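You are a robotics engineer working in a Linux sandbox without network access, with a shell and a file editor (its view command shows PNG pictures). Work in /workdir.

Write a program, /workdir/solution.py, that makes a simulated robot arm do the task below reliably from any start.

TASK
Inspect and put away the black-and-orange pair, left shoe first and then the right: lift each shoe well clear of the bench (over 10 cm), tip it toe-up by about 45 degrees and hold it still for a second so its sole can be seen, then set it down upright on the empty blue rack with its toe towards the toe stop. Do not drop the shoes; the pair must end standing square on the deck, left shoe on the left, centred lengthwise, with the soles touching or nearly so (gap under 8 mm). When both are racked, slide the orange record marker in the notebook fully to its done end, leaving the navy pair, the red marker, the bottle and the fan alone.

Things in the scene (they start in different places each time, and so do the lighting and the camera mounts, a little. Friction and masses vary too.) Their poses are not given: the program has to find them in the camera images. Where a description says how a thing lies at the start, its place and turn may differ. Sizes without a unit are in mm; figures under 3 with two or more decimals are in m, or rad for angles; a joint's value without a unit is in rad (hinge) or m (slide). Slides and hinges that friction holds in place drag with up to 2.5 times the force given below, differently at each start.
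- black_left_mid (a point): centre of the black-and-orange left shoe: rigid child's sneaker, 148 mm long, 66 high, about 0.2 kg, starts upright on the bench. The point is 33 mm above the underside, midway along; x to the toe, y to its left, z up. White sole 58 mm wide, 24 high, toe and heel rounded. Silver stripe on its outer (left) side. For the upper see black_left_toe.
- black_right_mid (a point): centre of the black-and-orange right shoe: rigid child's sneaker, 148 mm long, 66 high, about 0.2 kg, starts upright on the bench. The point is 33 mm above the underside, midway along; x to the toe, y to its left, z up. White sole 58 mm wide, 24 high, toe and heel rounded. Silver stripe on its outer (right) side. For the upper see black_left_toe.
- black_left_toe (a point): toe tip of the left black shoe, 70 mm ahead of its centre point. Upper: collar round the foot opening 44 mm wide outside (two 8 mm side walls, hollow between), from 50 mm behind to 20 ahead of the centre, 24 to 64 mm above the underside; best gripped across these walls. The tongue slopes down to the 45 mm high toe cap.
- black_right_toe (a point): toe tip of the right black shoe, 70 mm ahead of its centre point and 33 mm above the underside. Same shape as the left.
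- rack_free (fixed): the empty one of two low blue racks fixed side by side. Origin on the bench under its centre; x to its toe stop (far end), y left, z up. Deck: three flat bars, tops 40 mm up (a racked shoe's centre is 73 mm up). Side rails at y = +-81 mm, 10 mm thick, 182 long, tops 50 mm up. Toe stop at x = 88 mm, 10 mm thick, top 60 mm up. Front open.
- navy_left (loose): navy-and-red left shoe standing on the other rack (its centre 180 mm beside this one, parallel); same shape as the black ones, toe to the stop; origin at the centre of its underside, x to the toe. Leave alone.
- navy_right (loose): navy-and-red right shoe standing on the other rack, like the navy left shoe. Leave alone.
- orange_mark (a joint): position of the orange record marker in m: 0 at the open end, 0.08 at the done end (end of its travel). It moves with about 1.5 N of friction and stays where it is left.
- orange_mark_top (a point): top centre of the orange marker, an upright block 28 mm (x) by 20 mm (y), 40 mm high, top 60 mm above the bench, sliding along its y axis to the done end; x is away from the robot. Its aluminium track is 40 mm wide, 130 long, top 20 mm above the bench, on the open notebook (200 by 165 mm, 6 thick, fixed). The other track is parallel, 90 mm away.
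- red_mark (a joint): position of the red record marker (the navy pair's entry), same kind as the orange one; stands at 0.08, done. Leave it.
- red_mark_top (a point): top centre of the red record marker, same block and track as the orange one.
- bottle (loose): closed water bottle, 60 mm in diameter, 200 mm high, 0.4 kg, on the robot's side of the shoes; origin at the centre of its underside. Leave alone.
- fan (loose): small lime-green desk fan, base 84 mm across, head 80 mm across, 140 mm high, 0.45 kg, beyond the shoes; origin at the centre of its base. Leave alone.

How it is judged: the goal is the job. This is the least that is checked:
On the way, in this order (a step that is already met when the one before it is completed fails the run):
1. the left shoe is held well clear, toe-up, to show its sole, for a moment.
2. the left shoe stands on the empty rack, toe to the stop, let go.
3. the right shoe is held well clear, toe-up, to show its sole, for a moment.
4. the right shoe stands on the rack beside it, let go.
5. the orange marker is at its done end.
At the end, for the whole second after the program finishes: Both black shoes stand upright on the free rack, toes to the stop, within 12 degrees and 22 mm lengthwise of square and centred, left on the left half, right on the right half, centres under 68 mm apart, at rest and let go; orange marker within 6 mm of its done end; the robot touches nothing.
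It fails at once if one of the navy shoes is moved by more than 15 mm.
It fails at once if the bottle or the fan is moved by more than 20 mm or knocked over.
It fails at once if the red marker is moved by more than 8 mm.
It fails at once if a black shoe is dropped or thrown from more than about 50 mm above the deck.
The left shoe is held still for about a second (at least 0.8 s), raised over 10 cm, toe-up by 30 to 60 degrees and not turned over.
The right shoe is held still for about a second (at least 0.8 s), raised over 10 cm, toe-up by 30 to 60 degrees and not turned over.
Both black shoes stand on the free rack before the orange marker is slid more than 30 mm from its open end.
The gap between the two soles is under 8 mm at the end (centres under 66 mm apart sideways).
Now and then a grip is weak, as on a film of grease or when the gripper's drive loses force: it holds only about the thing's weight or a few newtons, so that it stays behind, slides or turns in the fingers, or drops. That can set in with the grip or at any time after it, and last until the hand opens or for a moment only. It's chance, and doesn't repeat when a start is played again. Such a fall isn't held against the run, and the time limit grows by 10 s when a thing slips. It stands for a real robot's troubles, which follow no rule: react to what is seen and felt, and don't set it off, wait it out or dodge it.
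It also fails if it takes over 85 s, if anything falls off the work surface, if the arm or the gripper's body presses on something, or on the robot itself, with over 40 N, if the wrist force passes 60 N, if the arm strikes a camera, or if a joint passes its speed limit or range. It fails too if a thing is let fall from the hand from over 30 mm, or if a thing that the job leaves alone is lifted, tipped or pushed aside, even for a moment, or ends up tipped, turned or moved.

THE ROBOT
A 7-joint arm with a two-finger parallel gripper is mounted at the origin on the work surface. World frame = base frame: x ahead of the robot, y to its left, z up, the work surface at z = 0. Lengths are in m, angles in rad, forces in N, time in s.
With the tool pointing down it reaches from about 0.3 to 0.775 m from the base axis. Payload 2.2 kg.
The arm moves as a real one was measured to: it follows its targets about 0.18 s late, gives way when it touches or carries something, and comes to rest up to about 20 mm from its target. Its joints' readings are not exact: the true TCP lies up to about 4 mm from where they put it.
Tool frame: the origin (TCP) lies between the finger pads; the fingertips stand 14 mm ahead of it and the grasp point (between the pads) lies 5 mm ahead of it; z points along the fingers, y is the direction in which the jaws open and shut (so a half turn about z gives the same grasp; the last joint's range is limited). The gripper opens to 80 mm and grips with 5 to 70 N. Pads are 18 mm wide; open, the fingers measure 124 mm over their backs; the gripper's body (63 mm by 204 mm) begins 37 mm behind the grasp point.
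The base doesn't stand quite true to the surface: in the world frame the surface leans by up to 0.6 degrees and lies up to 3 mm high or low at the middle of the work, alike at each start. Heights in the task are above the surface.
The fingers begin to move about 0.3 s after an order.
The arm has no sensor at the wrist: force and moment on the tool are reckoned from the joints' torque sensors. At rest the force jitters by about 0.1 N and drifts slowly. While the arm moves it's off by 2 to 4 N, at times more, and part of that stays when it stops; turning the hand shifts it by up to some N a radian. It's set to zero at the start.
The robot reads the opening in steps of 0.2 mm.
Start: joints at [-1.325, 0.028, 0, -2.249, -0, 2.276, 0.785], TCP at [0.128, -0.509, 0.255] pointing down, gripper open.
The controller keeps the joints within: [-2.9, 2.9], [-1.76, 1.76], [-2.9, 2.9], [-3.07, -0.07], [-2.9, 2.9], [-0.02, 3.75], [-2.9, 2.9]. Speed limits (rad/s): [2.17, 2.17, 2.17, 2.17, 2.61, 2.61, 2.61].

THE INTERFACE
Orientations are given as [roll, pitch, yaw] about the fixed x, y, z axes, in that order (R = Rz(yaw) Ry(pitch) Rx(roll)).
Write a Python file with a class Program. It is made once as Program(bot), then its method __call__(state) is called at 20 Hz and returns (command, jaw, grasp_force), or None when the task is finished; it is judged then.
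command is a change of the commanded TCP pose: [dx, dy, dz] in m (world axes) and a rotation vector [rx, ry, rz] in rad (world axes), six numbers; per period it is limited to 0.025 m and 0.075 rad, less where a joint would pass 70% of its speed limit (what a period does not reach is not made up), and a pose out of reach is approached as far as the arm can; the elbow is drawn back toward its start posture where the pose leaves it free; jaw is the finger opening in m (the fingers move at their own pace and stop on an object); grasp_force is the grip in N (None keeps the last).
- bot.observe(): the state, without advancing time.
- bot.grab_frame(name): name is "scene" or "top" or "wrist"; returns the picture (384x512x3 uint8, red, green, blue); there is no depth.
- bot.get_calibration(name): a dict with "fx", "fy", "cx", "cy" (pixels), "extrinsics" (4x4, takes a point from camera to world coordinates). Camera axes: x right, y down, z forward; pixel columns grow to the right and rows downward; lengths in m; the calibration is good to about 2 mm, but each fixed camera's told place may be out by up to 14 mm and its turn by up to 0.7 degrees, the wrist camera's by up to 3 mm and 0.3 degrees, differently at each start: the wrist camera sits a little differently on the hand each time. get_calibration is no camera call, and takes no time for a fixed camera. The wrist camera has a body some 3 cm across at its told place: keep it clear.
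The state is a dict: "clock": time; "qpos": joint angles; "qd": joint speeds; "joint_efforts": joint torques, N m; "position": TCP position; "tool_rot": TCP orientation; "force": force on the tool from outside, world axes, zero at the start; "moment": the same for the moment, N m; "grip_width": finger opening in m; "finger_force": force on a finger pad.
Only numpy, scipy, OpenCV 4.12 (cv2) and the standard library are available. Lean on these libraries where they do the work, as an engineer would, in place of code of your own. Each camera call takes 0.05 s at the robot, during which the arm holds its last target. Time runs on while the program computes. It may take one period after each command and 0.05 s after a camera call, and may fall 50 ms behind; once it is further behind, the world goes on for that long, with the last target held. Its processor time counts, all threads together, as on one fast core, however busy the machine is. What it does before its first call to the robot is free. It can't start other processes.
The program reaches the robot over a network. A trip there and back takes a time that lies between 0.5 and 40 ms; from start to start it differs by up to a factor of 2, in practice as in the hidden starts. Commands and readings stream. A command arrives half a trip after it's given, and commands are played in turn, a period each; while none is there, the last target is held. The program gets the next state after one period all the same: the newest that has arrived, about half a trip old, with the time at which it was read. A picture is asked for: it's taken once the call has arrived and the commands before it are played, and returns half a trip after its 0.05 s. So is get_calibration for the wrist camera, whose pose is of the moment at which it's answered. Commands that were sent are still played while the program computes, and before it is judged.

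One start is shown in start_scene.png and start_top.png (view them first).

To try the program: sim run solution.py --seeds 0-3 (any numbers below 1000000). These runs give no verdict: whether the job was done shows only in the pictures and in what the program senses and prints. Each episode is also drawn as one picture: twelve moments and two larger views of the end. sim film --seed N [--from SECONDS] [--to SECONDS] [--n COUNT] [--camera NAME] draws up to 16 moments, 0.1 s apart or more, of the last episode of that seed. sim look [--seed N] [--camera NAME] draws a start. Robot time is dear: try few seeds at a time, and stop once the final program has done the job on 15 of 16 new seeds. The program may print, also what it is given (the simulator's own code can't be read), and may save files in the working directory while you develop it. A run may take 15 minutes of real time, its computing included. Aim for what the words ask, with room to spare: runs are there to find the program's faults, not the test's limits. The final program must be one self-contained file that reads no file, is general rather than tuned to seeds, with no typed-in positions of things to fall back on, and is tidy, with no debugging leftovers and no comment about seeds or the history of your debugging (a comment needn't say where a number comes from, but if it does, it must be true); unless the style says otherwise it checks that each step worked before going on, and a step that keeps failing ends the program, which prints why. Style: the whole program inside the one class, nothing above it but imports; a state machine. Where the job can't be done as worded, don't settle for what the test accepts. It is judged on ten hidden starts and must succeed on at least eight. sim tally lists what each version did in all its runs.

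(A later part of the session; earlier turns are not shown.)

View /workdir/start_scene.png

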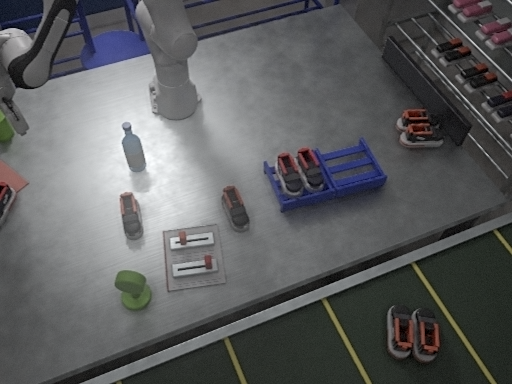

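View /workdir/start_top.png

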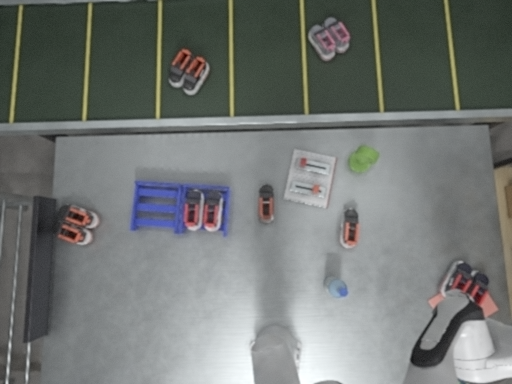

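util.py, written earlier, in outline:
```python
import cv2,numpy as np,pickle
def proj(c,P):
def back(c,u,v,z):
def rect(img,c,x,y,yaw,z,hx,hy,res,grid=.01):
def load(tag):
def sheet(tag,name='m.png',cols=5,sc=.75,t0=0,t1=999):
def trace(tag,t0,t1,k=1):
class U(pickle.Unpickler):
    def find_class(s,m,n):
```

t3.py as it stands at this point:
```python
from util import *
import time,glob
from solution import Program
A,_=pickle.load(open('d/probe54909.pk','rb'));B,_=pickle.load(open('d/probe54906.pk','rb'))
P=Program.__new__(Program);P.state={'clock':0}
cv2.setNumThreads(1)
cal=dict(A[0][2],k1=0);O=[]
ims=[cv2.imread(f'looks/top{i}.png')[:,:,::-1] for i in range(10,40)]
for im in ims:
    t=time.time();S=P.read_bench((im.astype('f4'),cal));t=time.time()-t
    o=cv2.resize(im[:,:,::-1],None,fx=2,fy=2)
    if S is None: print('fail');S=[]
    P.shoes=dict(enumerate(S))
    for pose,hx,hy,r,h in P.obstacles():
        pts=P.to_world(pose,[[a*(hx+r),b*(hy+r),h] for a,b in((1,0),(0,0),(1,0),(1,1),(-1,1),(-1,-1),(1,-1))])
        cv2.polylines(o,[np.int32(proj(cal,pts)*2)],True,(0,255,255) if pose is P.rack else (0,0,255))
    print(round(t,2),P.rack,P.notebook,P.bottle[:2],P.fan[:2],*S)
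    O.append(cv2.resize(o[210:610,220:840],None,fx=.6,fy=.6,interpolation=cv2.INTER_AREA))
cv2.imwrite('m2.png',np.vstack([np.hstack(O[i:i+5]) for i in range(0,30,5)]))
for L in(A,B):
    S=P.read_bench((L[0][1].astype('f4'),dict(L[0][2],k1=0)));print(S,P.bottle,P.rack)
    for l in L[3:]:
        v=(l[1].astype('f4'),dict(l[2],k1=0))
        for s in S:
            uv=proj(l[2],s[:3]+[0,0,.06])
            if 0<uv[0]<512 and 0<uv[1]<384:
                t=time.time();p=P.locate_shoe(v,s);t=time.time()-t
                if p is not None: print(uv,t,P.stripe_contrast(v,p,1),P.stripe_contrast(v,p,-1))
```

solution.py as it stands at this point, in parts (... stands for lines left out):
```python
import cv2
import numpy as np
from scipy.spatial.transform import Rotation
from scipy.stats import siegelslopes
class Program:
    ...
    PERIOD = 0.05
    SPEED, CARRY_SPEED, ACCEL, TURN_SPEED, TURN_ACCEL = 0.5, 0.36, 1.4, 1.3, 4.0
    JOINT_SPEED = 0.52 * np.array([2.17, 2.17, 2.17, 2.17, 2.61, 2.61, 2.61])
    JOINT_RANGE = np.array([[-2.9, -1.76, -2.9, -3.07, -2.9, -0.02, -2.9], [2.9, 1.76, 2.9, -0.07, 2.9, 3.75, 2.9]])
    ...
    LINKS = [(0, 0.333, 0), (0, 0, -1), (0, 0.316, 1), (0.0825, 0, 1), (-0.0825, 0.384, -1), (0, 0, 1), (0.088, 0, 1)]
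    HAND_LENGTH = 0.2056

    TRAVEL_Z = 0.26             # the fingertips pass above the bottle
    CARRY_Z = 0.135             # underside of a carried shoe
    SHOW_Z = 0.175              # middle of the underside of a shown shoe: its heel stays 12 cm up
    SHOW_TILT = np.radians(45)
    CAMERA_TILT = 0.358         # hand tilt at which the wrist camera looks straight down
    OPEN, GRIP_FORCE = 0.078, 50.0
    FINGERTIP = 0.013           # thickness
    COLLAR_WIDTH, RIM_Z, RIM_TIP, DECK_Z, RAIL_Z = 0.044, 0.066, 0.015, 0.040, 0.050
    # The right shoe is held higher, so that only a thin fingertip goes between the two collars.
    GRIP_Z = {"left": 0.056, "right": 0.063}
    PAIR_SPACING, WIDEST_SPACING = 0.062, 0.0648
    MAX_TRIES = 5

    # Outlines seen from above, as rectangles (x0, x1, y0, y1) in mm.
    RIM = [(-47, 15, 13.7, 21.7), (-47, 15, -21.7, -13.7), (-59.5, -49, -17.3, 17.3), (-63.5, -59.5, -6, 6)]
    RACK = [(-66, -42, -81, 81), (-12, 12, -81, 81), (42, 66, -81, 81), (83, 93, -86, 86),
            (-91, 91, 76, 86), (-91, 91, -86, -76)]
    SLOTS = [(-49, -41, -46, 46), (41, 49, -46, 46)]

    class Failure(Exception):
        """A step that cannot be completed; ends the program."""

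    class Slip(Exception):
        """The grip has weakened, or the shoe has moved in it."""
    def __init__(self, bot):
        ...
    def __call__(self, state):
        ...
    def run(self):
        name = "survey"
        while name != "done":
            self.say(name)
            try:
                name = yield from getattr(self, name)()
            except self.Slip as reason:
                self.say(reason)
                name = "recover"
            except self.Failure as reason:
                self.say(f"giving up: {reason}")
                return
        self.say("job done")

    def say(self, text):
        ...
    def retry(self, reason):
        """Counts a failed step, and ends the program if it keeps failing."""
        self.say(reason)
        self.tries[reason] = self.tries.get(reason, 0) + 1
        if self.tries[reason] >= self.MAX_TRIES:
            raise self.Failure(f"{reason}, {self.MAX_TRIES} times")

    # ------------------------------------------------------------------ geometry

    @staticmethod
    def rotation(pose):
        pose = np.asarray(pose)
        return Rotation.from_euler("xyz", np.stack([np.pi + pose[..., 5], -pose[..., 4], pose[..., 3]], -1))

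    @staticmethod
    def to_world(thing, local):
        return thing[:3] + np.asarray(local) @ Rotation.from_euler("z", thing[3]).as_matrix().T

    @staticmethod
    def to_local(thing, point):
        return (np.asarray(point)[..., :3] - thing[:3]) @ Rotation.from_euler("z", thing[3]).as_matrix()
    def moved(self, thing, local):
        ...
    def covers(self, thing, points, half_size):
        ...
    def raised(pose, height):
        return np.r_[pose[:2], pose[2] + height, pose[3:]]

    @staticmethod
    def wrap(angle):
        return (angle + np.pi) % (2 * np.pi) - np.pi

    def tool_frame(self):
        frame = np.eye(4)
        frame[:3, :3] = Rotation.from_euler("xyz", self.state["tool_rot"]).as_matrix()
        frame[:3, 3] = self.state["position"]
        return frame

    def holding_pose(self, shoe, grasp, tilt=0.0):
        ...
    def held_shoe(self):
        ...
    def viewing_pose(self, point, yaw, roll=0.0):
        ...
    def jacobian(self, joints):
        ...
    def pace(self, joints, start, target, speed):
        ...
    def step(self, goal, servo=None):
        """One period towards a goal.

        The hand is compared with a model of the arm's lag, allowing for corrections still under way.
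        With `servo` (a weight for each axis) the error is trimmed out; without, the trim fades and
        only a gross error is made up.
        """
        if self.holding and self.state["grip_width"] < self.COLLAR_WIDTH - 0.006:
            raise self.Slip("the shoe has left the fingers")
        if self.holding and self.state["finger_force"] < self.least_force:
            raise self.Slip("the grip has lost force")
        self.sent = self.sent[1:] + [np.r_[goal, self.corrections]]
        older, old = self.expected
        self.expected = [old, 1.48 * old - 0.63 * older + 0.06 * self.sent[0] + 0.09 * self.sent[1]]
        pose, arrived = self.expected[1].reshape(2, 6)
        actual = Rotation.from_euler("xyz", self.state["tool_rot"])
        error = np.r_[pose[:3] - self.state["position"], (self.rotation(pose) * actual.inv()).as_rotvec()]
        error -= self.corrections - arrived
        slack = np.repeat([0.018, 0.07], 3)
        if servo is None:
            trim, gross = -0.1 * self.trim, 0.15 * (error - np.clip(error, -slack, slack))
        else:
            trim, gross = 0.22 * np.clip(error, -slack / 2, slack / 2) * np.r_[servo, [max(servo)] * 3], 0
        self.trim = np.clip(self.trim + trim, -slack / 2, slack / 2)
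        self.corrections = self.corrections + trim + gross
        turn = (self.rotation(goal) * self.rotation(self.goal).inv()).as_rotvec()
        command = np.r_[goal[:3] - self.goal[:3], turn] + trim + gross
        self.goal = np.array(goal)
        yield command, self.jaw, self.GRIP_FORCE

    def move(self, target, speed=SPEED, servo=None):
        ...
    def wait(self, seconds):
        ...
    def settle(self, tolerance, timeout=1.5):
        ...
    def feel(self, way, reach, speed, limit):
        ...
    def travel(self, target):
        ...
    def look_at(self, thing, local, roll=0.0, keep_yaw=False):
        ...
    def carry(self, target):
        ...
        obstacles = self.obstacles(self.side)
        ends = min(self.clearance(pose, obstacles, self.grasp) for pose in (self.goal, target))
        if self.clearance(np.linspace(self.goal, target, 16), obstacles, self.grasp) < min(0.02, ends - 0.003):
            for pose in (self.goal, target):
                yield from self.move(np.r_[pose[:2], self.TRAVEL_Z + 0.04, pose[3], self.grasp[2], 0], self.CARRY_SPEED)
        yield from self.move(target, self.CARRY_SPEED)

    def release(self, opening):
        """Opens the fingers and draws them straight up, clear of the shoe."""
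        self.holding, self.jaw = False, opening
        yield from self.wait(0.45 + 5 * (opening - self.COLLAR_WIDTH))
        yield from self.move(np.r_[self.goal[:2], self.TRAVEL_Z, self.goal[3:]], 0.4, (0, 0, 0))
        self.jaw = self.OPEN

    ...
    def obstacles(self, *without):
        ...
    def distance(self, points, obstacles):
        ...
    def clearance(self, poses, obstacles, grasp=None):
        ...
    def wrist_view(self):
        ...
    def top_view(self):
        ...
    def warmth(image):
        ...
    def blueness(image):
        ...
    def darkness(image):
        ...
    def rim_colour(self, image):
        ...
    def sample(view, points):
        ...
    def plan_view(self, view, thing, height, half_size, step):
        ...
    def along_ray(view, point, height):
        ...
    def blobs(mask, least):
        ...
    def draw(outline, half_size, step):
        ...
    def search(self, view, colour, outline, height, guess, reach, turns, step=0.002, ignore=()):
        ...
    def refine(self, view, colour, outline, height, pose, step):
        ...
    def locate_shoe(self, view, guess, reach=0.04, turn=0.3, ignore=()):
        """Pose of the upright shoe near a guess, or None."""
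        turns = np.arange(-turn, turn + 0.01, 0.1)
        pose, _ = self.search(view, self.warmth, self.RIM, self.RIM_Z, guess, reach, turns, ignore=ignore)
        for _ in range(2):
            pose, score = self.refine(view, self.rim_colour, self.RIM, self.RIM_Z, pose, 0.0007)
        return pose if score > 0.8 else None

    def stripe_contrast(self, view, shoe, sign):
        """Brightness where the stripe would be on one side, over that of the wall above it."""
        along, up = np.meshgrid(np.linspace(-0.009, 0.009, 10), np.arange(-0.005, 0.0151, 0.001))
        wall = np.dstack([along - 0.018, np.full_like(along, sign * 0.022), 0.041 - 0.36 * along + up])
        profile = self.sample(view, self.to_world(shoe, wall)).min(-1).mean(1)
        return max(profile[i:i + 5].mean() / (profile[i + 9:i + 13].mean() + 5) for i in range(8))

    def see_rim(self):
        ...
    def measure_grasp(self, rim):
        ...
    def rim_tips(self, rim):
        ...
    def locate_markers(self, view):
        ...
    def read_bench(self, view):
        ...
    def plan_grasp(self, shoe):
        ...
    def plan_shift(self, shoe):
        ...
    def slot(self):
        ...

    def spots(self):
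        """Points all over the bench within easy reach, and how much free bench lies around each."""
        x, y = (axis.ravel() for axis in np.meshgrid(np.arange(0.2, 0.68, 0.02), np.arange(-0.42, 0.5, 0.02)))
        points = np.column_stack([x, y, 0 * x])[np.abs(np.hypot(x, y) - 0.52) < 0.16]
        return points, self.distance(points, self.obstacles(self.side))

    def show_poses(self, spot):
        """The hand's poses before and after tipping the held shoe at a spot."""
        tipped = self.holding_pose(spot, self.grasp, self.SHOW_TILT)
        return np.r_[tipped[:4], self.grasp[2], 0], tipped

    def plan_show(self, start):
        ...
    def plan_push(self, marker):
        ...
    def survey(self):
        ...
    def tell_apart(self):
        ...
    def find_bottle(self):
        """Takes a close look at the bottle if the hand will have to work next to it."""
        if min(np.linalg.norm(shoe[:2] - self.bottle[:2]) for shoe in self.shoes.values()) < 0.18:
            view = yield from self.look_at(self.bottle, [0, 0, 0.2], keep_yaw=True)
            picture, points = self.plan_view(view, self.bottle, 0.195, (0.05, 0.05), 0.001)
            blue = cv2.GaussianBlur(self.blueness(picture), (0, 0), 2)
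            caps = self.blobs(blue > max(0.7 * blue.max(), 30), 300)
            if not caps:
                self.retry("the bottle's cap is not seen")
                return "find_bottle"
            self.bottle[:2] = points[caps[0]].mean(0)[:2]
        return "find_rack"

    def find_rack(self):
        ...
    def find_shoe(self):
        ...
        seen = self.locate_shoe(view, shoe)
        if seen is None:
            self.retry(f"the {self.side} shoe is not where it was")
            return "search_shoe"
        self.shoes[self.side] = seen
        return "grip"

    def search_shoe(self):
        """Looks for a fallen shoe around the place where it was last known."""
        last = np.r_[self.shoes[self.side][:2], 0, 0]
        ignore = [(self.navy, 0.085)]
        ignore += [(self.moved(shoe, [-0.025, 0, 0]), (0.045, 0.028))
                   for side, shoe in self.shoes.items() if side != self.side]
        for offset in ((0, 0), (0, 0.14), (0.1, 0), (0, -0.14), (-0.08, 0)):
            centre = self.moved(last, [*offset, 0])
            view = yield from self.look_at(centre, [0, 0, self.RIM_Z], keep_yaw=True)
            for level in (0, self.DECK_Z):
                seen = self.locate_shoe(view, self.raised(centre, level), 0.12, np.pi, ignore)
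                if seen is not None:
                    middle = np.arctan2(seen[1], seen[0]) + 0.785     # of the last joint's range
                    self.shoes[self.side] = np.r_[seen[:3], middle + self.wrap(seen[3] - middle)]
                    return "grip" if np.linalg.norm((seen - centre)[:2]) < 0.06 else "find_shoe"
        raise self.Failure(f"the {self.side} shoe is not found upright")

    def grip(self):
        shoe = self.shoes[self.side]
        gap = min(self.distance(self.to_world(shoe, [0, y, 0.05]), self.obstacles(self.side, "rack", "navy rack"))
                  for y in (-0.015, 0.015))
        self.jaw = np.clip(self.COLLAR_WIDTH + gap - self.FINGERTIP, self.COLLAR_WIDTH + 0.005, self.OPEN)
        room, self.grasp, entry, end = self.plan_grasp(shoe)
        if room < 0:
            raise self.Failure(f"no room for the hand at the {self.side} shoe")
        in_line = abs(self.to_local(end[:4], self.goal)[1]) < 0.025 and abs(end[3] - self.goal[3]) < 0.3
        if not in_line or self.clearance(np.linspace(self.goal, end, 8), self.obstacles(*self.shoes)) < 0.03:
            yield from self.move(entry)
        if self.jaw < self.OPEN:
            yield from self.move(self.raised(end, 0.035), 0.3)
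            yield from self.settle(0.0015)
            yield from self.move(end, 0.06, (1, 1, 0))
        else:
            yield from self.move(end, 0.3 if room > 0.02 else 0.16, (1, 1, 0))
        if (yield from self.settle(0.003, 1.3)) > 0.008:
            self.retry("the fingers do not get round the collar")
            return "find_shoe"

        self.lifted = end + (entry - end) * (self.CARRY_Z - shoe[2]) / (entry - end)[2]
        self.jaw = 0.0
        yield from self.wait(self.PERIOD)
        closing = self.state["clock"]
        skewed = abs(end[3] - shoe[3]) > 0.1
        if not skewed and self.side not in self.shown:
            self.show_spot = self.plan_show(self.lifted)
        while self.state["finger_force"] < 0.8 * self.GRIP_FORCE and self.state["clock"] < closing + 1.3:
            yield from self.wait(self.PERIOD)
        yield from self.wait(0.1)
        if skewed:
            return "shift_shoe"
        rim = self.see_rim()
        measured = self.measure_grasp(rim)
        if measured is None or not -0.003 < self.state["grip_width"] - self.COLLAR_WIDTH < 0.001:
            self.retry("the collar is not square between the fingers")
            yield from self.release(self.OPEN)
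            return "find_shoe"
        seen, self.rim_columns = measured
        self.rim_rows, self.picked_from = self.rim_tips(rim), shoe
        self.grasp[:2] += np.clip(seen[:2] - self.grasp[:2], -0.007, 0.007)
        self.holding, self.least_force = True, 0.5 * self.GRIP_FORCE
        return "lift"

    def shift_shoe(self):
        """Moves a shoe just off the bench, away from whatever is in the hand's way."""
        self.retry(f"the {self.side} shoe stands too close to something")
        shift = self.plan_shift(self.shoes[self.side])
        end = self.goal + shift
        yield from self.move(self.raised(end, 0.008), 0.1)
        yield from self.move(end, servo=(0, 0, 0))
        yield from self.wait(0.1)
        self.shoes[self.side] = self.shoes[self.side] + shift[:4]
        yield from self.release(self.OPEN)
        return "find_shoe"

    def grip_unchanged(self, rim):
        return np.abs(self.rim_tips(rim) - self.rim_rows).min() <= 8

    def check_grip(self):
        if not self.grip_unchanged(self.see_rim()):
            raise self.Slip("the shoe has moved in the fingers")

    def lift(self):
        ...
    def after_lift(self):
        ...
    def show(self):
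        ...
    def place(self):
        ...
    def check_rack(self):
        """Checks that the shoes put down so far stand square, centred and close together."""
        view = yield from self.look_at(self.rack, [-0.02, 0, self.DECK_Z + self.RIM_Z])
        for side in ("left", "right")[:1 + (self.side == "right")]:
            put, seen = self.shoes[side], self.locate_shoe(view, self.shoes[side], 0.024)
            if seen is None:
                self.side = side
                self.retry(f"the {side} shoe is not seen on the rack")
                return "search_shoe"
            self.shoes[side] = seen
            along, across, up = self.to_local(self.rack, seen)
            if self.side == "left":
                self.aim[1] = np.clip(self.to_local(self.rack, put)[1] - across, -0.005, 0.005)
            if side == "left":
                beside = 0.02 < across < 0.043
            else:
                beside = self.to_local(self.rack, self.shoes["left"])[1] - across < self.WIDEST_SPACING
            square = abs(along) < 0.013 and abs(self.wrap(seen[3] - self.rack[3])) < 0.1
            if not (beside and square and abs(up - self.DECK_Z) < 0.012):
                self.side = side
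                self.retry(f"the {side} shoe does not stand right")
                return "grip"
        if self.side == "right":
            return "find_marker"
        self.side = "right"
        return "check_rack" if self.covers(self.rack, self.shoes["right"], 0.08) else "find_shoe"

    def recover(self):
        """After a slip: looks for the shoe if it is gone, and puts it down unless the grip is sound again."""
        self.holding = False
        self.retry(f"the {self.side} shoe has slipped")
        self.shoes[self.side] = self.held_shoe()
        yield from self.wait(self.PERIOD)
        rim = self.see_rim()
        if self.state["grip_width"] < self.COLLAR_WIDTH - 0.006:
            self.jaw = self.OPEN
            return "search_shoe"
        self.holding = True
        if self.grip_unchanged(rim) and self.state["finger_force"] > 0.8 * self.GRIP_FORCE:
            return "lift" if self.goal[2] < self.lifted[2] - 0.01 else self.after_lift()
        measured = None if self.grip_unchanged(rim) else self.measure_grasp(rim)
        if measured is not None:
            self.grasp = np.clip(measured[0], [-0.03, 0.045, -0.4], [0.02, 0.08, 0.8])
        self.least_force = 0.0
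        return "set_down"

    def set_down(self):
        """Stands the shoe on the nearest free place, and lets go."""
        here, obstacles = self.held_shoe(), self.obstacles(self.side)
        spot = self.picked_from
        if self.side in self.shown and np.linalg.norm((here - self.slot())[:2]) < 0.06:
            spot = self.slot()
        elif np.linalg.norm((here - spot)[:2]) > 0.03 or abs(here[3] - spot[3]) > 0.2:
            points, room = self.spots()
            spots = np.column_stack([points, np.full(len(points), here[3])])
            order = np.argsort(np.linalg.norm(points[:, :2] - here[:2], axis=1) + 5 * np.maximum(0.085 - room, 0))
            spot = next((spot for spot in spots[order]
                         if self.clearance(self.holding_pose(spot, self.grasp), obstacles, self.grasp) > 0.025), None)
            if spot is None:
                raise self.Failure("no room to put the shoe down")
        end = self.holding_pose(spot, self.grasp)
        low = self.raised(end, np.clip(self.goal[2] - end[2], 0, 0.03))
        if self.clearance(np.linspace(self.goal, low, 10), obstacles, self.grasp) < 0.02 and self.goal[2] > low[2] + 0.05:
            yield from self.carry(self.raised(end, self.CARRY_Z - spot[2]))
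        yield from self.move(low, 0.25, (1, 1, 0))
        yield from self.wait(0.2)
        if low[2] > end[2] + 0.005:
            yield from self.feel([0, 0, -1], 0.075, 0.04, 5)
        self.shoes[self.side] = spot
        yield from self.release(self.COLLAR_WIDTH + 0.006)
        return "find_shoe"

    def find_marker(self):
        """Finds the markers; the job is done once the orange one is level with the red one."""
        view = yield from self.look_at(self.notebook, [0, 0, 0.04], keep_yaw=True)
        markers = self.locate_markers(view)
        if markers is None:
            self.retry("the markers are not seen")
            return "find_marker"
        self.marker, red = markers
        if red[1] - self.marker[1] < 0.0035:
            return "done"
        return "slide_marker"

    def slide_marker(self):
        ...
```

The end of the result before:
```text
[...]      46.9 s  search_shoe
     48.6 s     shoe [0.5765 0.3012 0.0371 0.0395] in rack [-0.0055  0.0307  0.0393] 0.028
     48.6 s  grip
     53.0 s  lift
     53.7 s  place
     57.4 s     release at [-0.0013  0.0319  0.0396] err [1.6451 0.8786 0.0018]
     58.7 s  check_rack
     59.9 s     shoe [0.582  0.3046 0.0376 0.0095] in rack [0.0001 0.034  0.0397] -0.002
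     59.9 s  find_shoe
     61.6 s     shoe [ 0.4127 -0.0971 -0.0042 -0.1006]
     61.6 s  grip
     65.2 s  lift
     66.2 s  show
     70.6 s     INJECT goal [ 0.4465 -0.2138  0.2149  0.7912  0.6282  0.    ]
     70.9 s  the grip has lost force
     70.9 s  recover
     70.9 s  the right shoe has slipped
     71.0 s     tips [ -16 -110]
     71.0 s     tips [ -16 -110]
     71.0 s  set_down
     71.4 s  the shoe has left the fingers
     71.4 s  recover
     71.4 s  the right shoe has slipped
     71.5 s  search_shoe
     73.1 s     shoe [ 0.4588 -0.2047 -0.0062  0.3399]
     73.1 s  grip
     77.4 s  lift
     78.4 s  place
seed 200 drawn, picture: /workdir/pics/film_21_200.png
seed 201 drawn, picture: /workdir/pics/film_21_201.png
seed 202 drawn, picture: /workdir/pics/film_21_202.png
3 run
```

```bash
cd /workdir; python3 -c "
from util import *
A=[r for r in load('17943_837') if r[0] in('wrist','top')];B=[r for r in load('17943_23') if r[0]=='wrist' and r[1]['clock']>32]
I=[r[2][:,:,::-1] for r in A[:3]+B[:3]];cv2.imwrite('m.png',np.vstack([np.hstack(I[:3]),np.hstack(I[3:])]))"; sim film --seed 201 --from 30.6 --to 32.1 --n 8 --camera scene
```

View /workdir/m.png

```text
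picture: /workdir/pics/part_0_201.png
```

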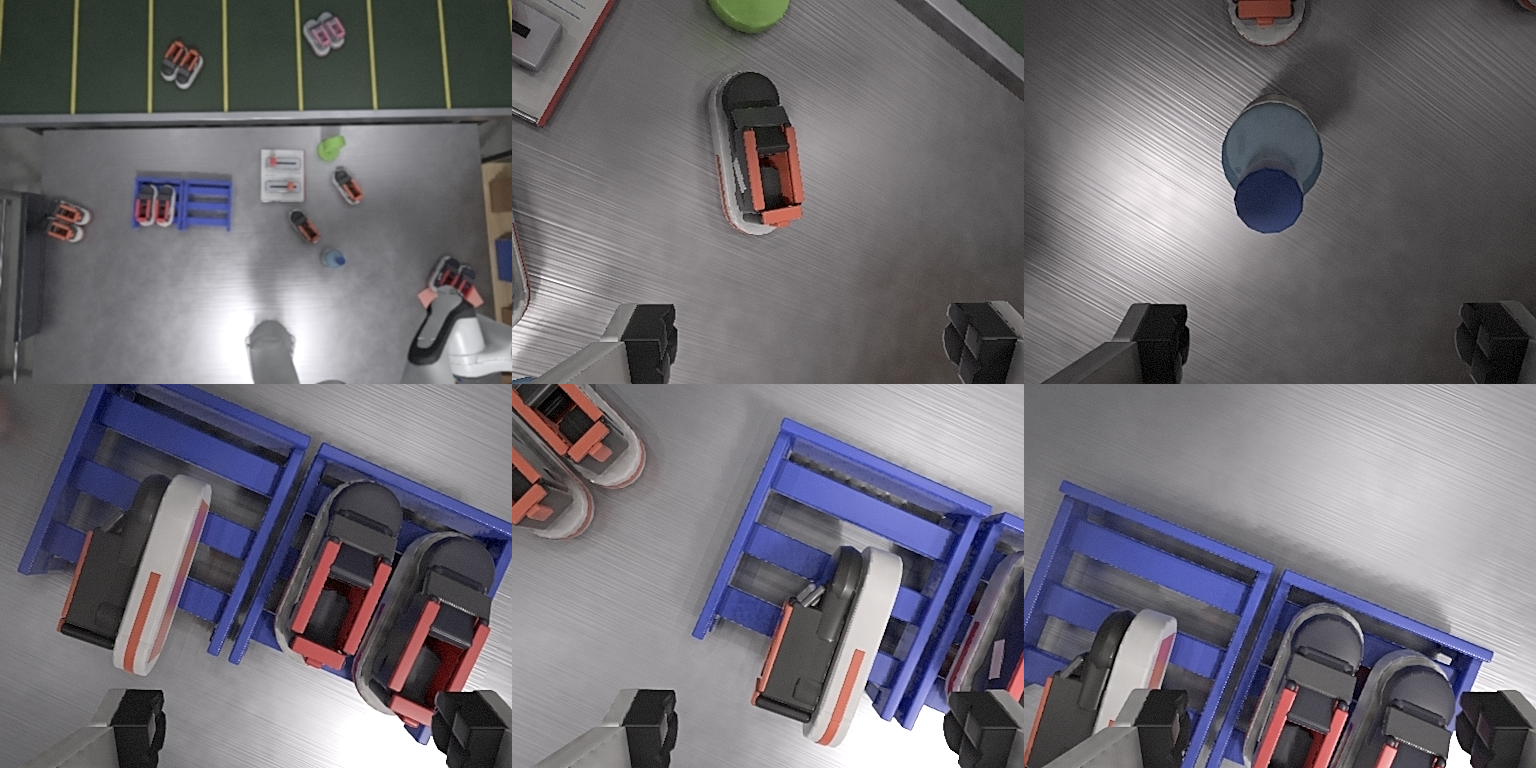

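```bash
cd /workdir; python3 -c "
from util import *
from solution import Program
P=Program.__new__(Program)
B=[r for r in load('17943_23') if r[0]=='wrist' and r[1]['clock']>32]
c=B[1][3];a=back(c,858-512,655-384,.096);b=back(c,832-512,720-384,.096);yaw=np.arctan2(*(a-b)[1::-1]);print(a,b,yaw)
o=[]
for w in B[:2]:
  im=P.plan_view((w[2].astype('f4'),w[3]),np.r_[a[:2],0,yaw],.096,(.1,.08),.00025)[0][:,:,::-1].astype('u1');im[::40,::40]=(0,255,0);im[1::40,::40]=(0,255,0);im[318:323,398:403]=(0,255,255);o.append(im)
cv2.imwrite('m.png',np.hstack(o));print([w[3]['extrinsics'][:3,3] for w in B[:2]])
A=[r for r in load('17943_837') if r[0]=='wrist'];print(P.blueness(A[1][2].astype('f4'))[200,245],P.blueness(A[1][2].astype('f4'))[135,245])"
```

View /workdir/m.png

```text
[0.4047 0.4411 0.096 ] [0.3585 0.4403 0.096 ] 0.017763698430296675
[array([0.4397, 0.383 , 0.3546]), array([0.4321, 0.5151, 0.3565])]
27.0 9.0
```

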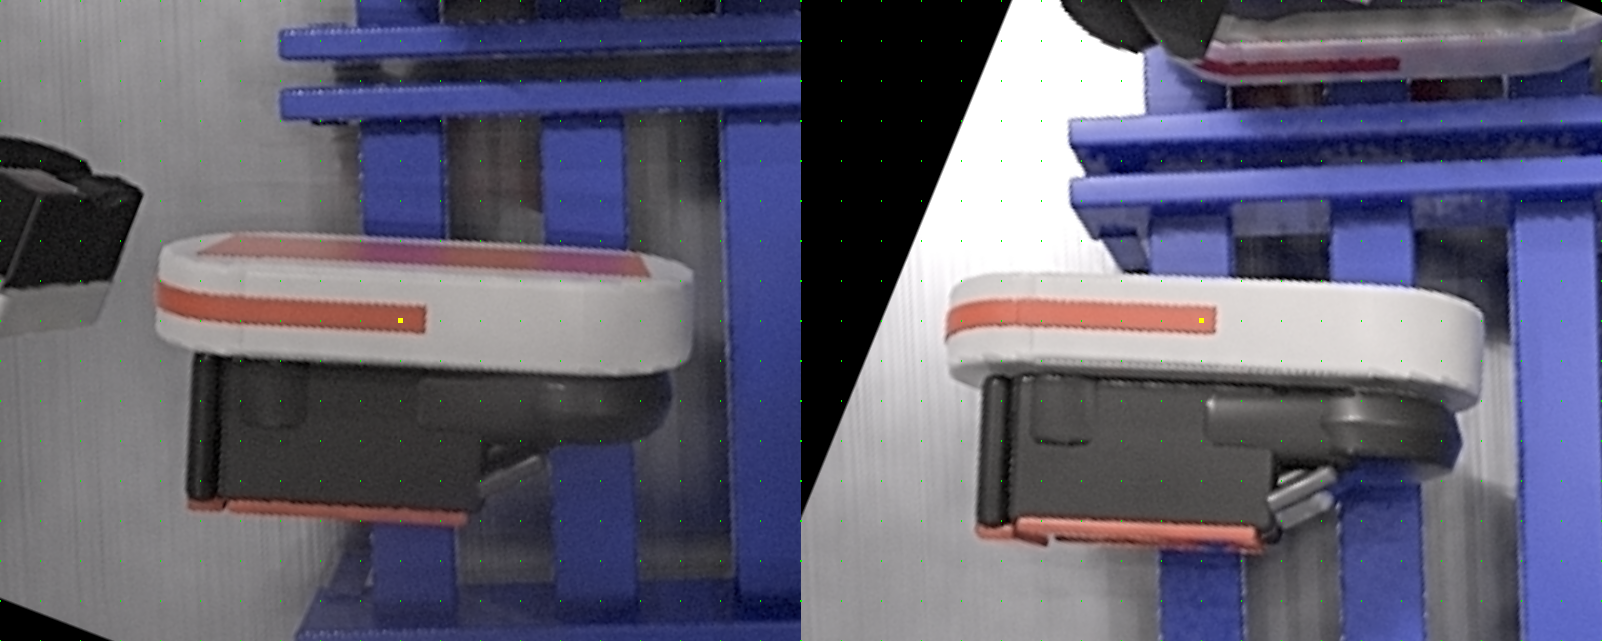

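```bash
cd /workdir; python3 - <<'E'
exec(open('ed.py').read())
rep("max(0.7 * blue.max(), 30)","max(0.7 * blue.max(), 12)")
rep('''    SLOTS = [(-49''','''    LYING = [(-60, 0, -25, -18), (-58, 14, -7, 30), (14, 58, -7, 10)]    # heel stripe, collar, toe cap
    SLOTS = [(-49''')
rep('''                self.say(reason)
                name = "recover"''','''                self.trouble, name = f"{self.side} shoe: {reason}", "recover"''')
rep('''self.retry(f"the {self.side} shoe has slipped")''','''self.retry(self.trouble)''')
rep('"the shoe has left the fingers"','"it has left the fingers"')
rep('"the shoe has moved in the fingers"','"it has moved in the fingers"')
rep('''    @staticmethod
    def sample(''','''    def upper_colour(self, image):
        """Black or orange: all of a shoe but its white sole."""
        value = image.max(-1)
        dark = np.clip((0.8 - value / max(np.median(value[value > 0]), 1)) * 4, 0, 1) * (value > 0)
        return np.maximum(dark, np.clip(self.warmth(image) / 40, 0, 1))

    @staticmethod
    def sample(''')
rep('''    def stripe_contrast(''','''    def locate_lying(self, view, guess, reach, ignore):
        """Pose of the middle of a shoe lying on its side and the side (+1 left) its collar is on, or None."""
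        matches = []
        for sign in (1, -1):
            outline = [(x0, x1, *sorted((sign * y0, sign * y1))) for x0, x1, y0, y1 in self.LYING]
            pose, _ = self.search(view, self.upper_colour, outline, self.LYING_Z, guess, reach,
                                  np.arange(-np.pi, np.pi, 0.1), ignore=ignore)
            pose, score = self.search(view, self.upper_colour, outline, self.LYING_Z, pose, 0.006,
                                      np.arange(-0.08, 0.09, 0.02), 0.001)
            stripe, _ = self.plan_view(view, self.moved(pose, [-0.025, -sign * 0.021, 0]), self.LYING_Z,
                                       (0.018, 0.006), 0.001)
            if score > 0.55 and np.median(self.warmth(stripe).max(0)) > 20:
                matches.append((score, pose, sign))
        return max(matches, key=lambda match: match[0])[1:] if matches else None

    def stripe_contrast(''')
rep('''    FINGERTIP = 0.013 ''','''    LYING_Z = 0.055             # top of a shoe that lies on its side
    FINGERTIP = 0.013 ''')
between("    def search_shoe","    def grip(self)",'''    def search_shoe(self):
        """Looks for a fallen shoe around the place where it was last known."""
        last = np.r_[self.shoes[self.side][:2], 0, 0]
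        ignore = [(self.navy, 0.08)] + [(shoe, (0.07, 0.027)) for side, shoe in self.shoes.items() if side != self.side]
        for offset in ((0, 0), (0, 0.14), (0.1, 0), (0, -0.14), (-0.08, 0)):
            centre = self.moved(last, [*offset, 0])
            if not 0.3 < np.linalg.norm(centre) < 0.78:
                continue
            view = yield from self.look_at(centre, [0, 0, self.RIM_Z], keep_yaw=True)
            for level in (0, self.DECK_Z):
                seen = self.locate_shoe(view, self.raised(centre, level), 0.12, np.pi, ignore)
                if seen is not None and np.linalg.norm(seen[:2]) < 0.78:
                    self.shoes[self.side] = np.r_[seen[:3], self.easy_yaw(seen, seen[3])]
                    return "grip" if np.linalg.norm((seen - centre)[:2]) < 0.06 else "find_shoe"
            lying = self.locate_lying(view, centre, 0.12, ignore)
            if lying and self.covers(self.rack, lying[0], 0.09):
                lying = self.locate_lying(view, self.raised(lying[0], self.DECK_Z), 0.03, ignore)
            if lying:
                self.shoes[self.side], self.collar_side = lying
                self.retry(f"the {self.side} shoe lies on its side")
                return "roll_shoe" if np.linalg.norm((lying[0] - centre)[:2]) < 0.05 else "search_shoe"
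        raise self.Failure(f"the {self.side} shoe is not found upright or on its side")

    def roll_shoe(self):
        """Rolls a lying shoe upright: presses on the edge of its sole and draws that over."""
        shoe, sign, obstacles = self.shoes[self.side], self.collar_side, self.obstacles(self.side)
        footprint = self.to_world(shoe, [(x, -sign * y, 0) for x in (-0.045, 0, 0.045) for y in (0, 0.06)])
        self.jaw = 0.0
        draw = np.r_[self.to_world(shoe, [0, -sign * 0.105, 0]) - shoe[:3], 0, 0, 0]
        starts = [np.r_[self.to_world(shoe, [-0.003, -sign * 0.016, self.LYING_Z + 0.035]),
                        self.easy_yaw(shoe, shoe[3] + turn), 0, 0] for turn in np.arange(4) * np.pi / 2]
        starts = [start for start in starts
                  if self.clearance(np.linspace(start, start + draw, 4) - [0, 0, 0.03, 0, 0, 0], obstacles) > 0.012]
        if not starts or self.distance(footprint, obstacles).min() < 0.036:
            return "move_lying_shoe"
        start = min(starts, key=lambda pose: abs(pose[3] - self.goal[3]))
        yield from self.move(np.r_[start[:2], self.TRAVEL_Z - 0.02, start[3:]])
        yield from self.move(start, 0.25, (1, 1, 0))
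        yield from self.settle(0.003, 0.8)
        if (yield from self.feel([0, 0, -1], 0.06, 0.04, 4.5)):
            yield from self.move(self.raised(self.goal, -0.012), servo=(0, 0, 0))
            yield from self.move(self.goal + draw, 0.12, (0, 0, 0))
            yield from self.wait(0.25)
            self.shoes[self.side] = self.moved(shoe, [0, -sign * 0.06, 0])
        yield from self.travel(self.raised(self.goal, self.TRAVEL_Z - self.goal[2]))
        self.jaw = self.OPEN
        return "search_shoe"

    def move_lying_shoe(self):
        """Takes a lying shoe, across sole and rim, to where there is room to roll it."""
        shoe, obstacles = self.shoes[self.side], self.obstacles(self.side, "rack", "notebook")
        self.jaw, self.grasp = 0.08, np.array([0, 0.045, 0])
        ends = [np.r_[self.to_world(shoe, [-0.012, 0, self.grasp[1]]), self.easy_yaw(shoe, shoe[3] + turn), 0, 0]
                for turn in (0, np.pi)]
        ends = [end for end in ends if self.clearance([end, self.raised(end, 0.08)], obstacles) > 0.003]
        if not ends:
            raise self.Failure(f"no room for the hand at the lying {self.side} shoe")
        end = min(ends, key=lambda pose: abs(pose[3] - self.goal[3]))
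        yield from self.move(np.r_[end[:2], self.TRAVEL_Z - 0.02, end[3:]])
        yield from self.move(self.raised(end, 0.04), 0.3, (1, 1, 0))
        yield from self.settle(0.002, 1.0)
        yield from self.move(end, 0.08, (1, 1, 0))
        yield from self.wait(0.2)
        self.jaw = 0.0
        yield from self.wait(0.65)
        if self.state["grip_width"] > 0.052:
            self.holding, self.least_force = True, 0.0
            yield from self.move(self.raised(end, self.CARRY_Z - shoe[2]), 0.25)
            yield from self.lower_onto(self.free_spot(0.125))
        yield from self.release(0.08)
        return "search_shoe"

''')
rep('''    def tool_frame(self):''','''    def easy_yaw(self, point, yaw):
        """The same heading, counted so that the last joint is nearest the middle of its range."""
        middle = np.arctan2(point[1], point[0]) + np.pi / 4
        return middle + self.wrap(yaw - middle)

    def tool_frame(self):''')
between("    def set_down","    def find_marker",'''    def set_down(self):
        """Stands the shoe on its slot, where it came from or on free bench, whichever is at hand, and lets go."""
        here = self.held_shoe()
        at_slot = self.side in self.shown and np.linalg.norm((here - self.slot())[:2]) < 0.06
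        at_origin = np.linalg.norm((here - self.picked_from)[:2]) < 0.03 and abs(here[3] - self.picked_from[3]) < 0.2
        yield from self.lower_onto(self.slot() if at_slot else self.picked_from if at_origin else self.free_spot(0.085))
        yield from self.release(self.COLLAR_WIDTH + 0.006)
        return "check_rack" if at_slot else "find_shoe"

''')
rep('''    def release(self, opening):''','''    def lower_onto(self, spot):
        """Brings the held shoe down until it rests on a spot."""
        end = self.holding_pose(spot, self.grasp)
        low = self.raised(end, np.clip(self.goal[2] - end[2], 0, 0.03))
        blocked = self.clearance(np.linspace(self.goal, low, 10), self.obstacles(self.side), self.grasp) < 0.02
        if blocked and self.goal[2] > low[2] + 0.05:
            yield from self.carry(self.raised(end, self.CARRY_Z - spot[2]))
        yield from self.move(low, 0.25, (1, 1, 0))
        yield from self.wait(0.2)
        if low[2] > end[2] + 0.005:
            yield from self.feel([0, 0, -1], 0.075, 0.04, 5)
        self.shoes[self.side] = np.r_[self.held_shoe()[:2], spot[2:]]

    def release(self, opening):''')
rep('''    def show_poses(self''','''    def free_spot(self, wanted_room):
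        """The nearest place on the bench to put the held shoe, with some room around it."""
        here, obstacles = self.held_shoe(), self.obstacles(self.side)
        points, room = self.spots()
        cost = np.linalg.norm(points[:, :2] - here[:2], axis=1) + 10 * np.maximum(wanted_room - room, 0)
        for point in points[np.argsort(cost)]:
            spot = np.r_[point, here[3]]
            if self.clearance(self.holding_pose(spot, self.grasp), obstacles, self.grasp) > 0.025:
                return spot
        raise self.Failure("no room to put the shoe down")

    def show_poses(self''')
rep('''        return "check_rack" if self.covers(self.rack, self.shoes["right"], 0.08) else "find_shoe"''',
'''        return "check_rack" if "right" in self.shown else "find_shoe"''')
rep("0.45 + 5 * (opening - self.COLLAR_WIDTH)","0.45 + 5 * max(opening - self.state[\"grip_width\"], 0)")
save()
E
python3 -c "
from util import *
import time
from solution import Program
P=Program.__new__(Program)
B=[r for r in load('17943_23') if r[0]=='wrist' and r[1]['clock']>32]
for w in B[:3]:
  for z in(0,.04):
    t=time.time();print(P.locate_lying((w[2].astype('f4'),w[3]),np.array([.42,.40,z,0]),.12,[(np.array([.46,.27,0,0]),.08)]),time.time()-t)
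"
for s in $(seq 40 99); do p=$(sim look --seed $s --camera top | cut -d' ' -f2); mv $p looks/top$s.png; done
sed -i 's/range(10,40)/range(40,100)/; s/range(0,30,5)/range(0,60,6)/; s/O\[i:i+5\]/O[i:i+6]/; s/fx=.6,fy=.6/fx=.5,fy=.5/; /^for L in(A,B)/,$d; s/^    print(round(t,2).*$//' t3.py; python3 t3.py
```

View /workdir/m2.png

```text
(array([0.3969, 0.4729, 0.    , 0.0984]), 1) 0.17479753494262695
(array([0.4101, 0.461 , 0.04  , 0.0384]), 1) 0.16668462753295898
None 0.15819597244262695
(array([0.4079, 0.463 , 0.04  , 0.0784]), 1) 0.16388964653015137
None 0.14566588401794434
None 0.1457836627960205
fail
```

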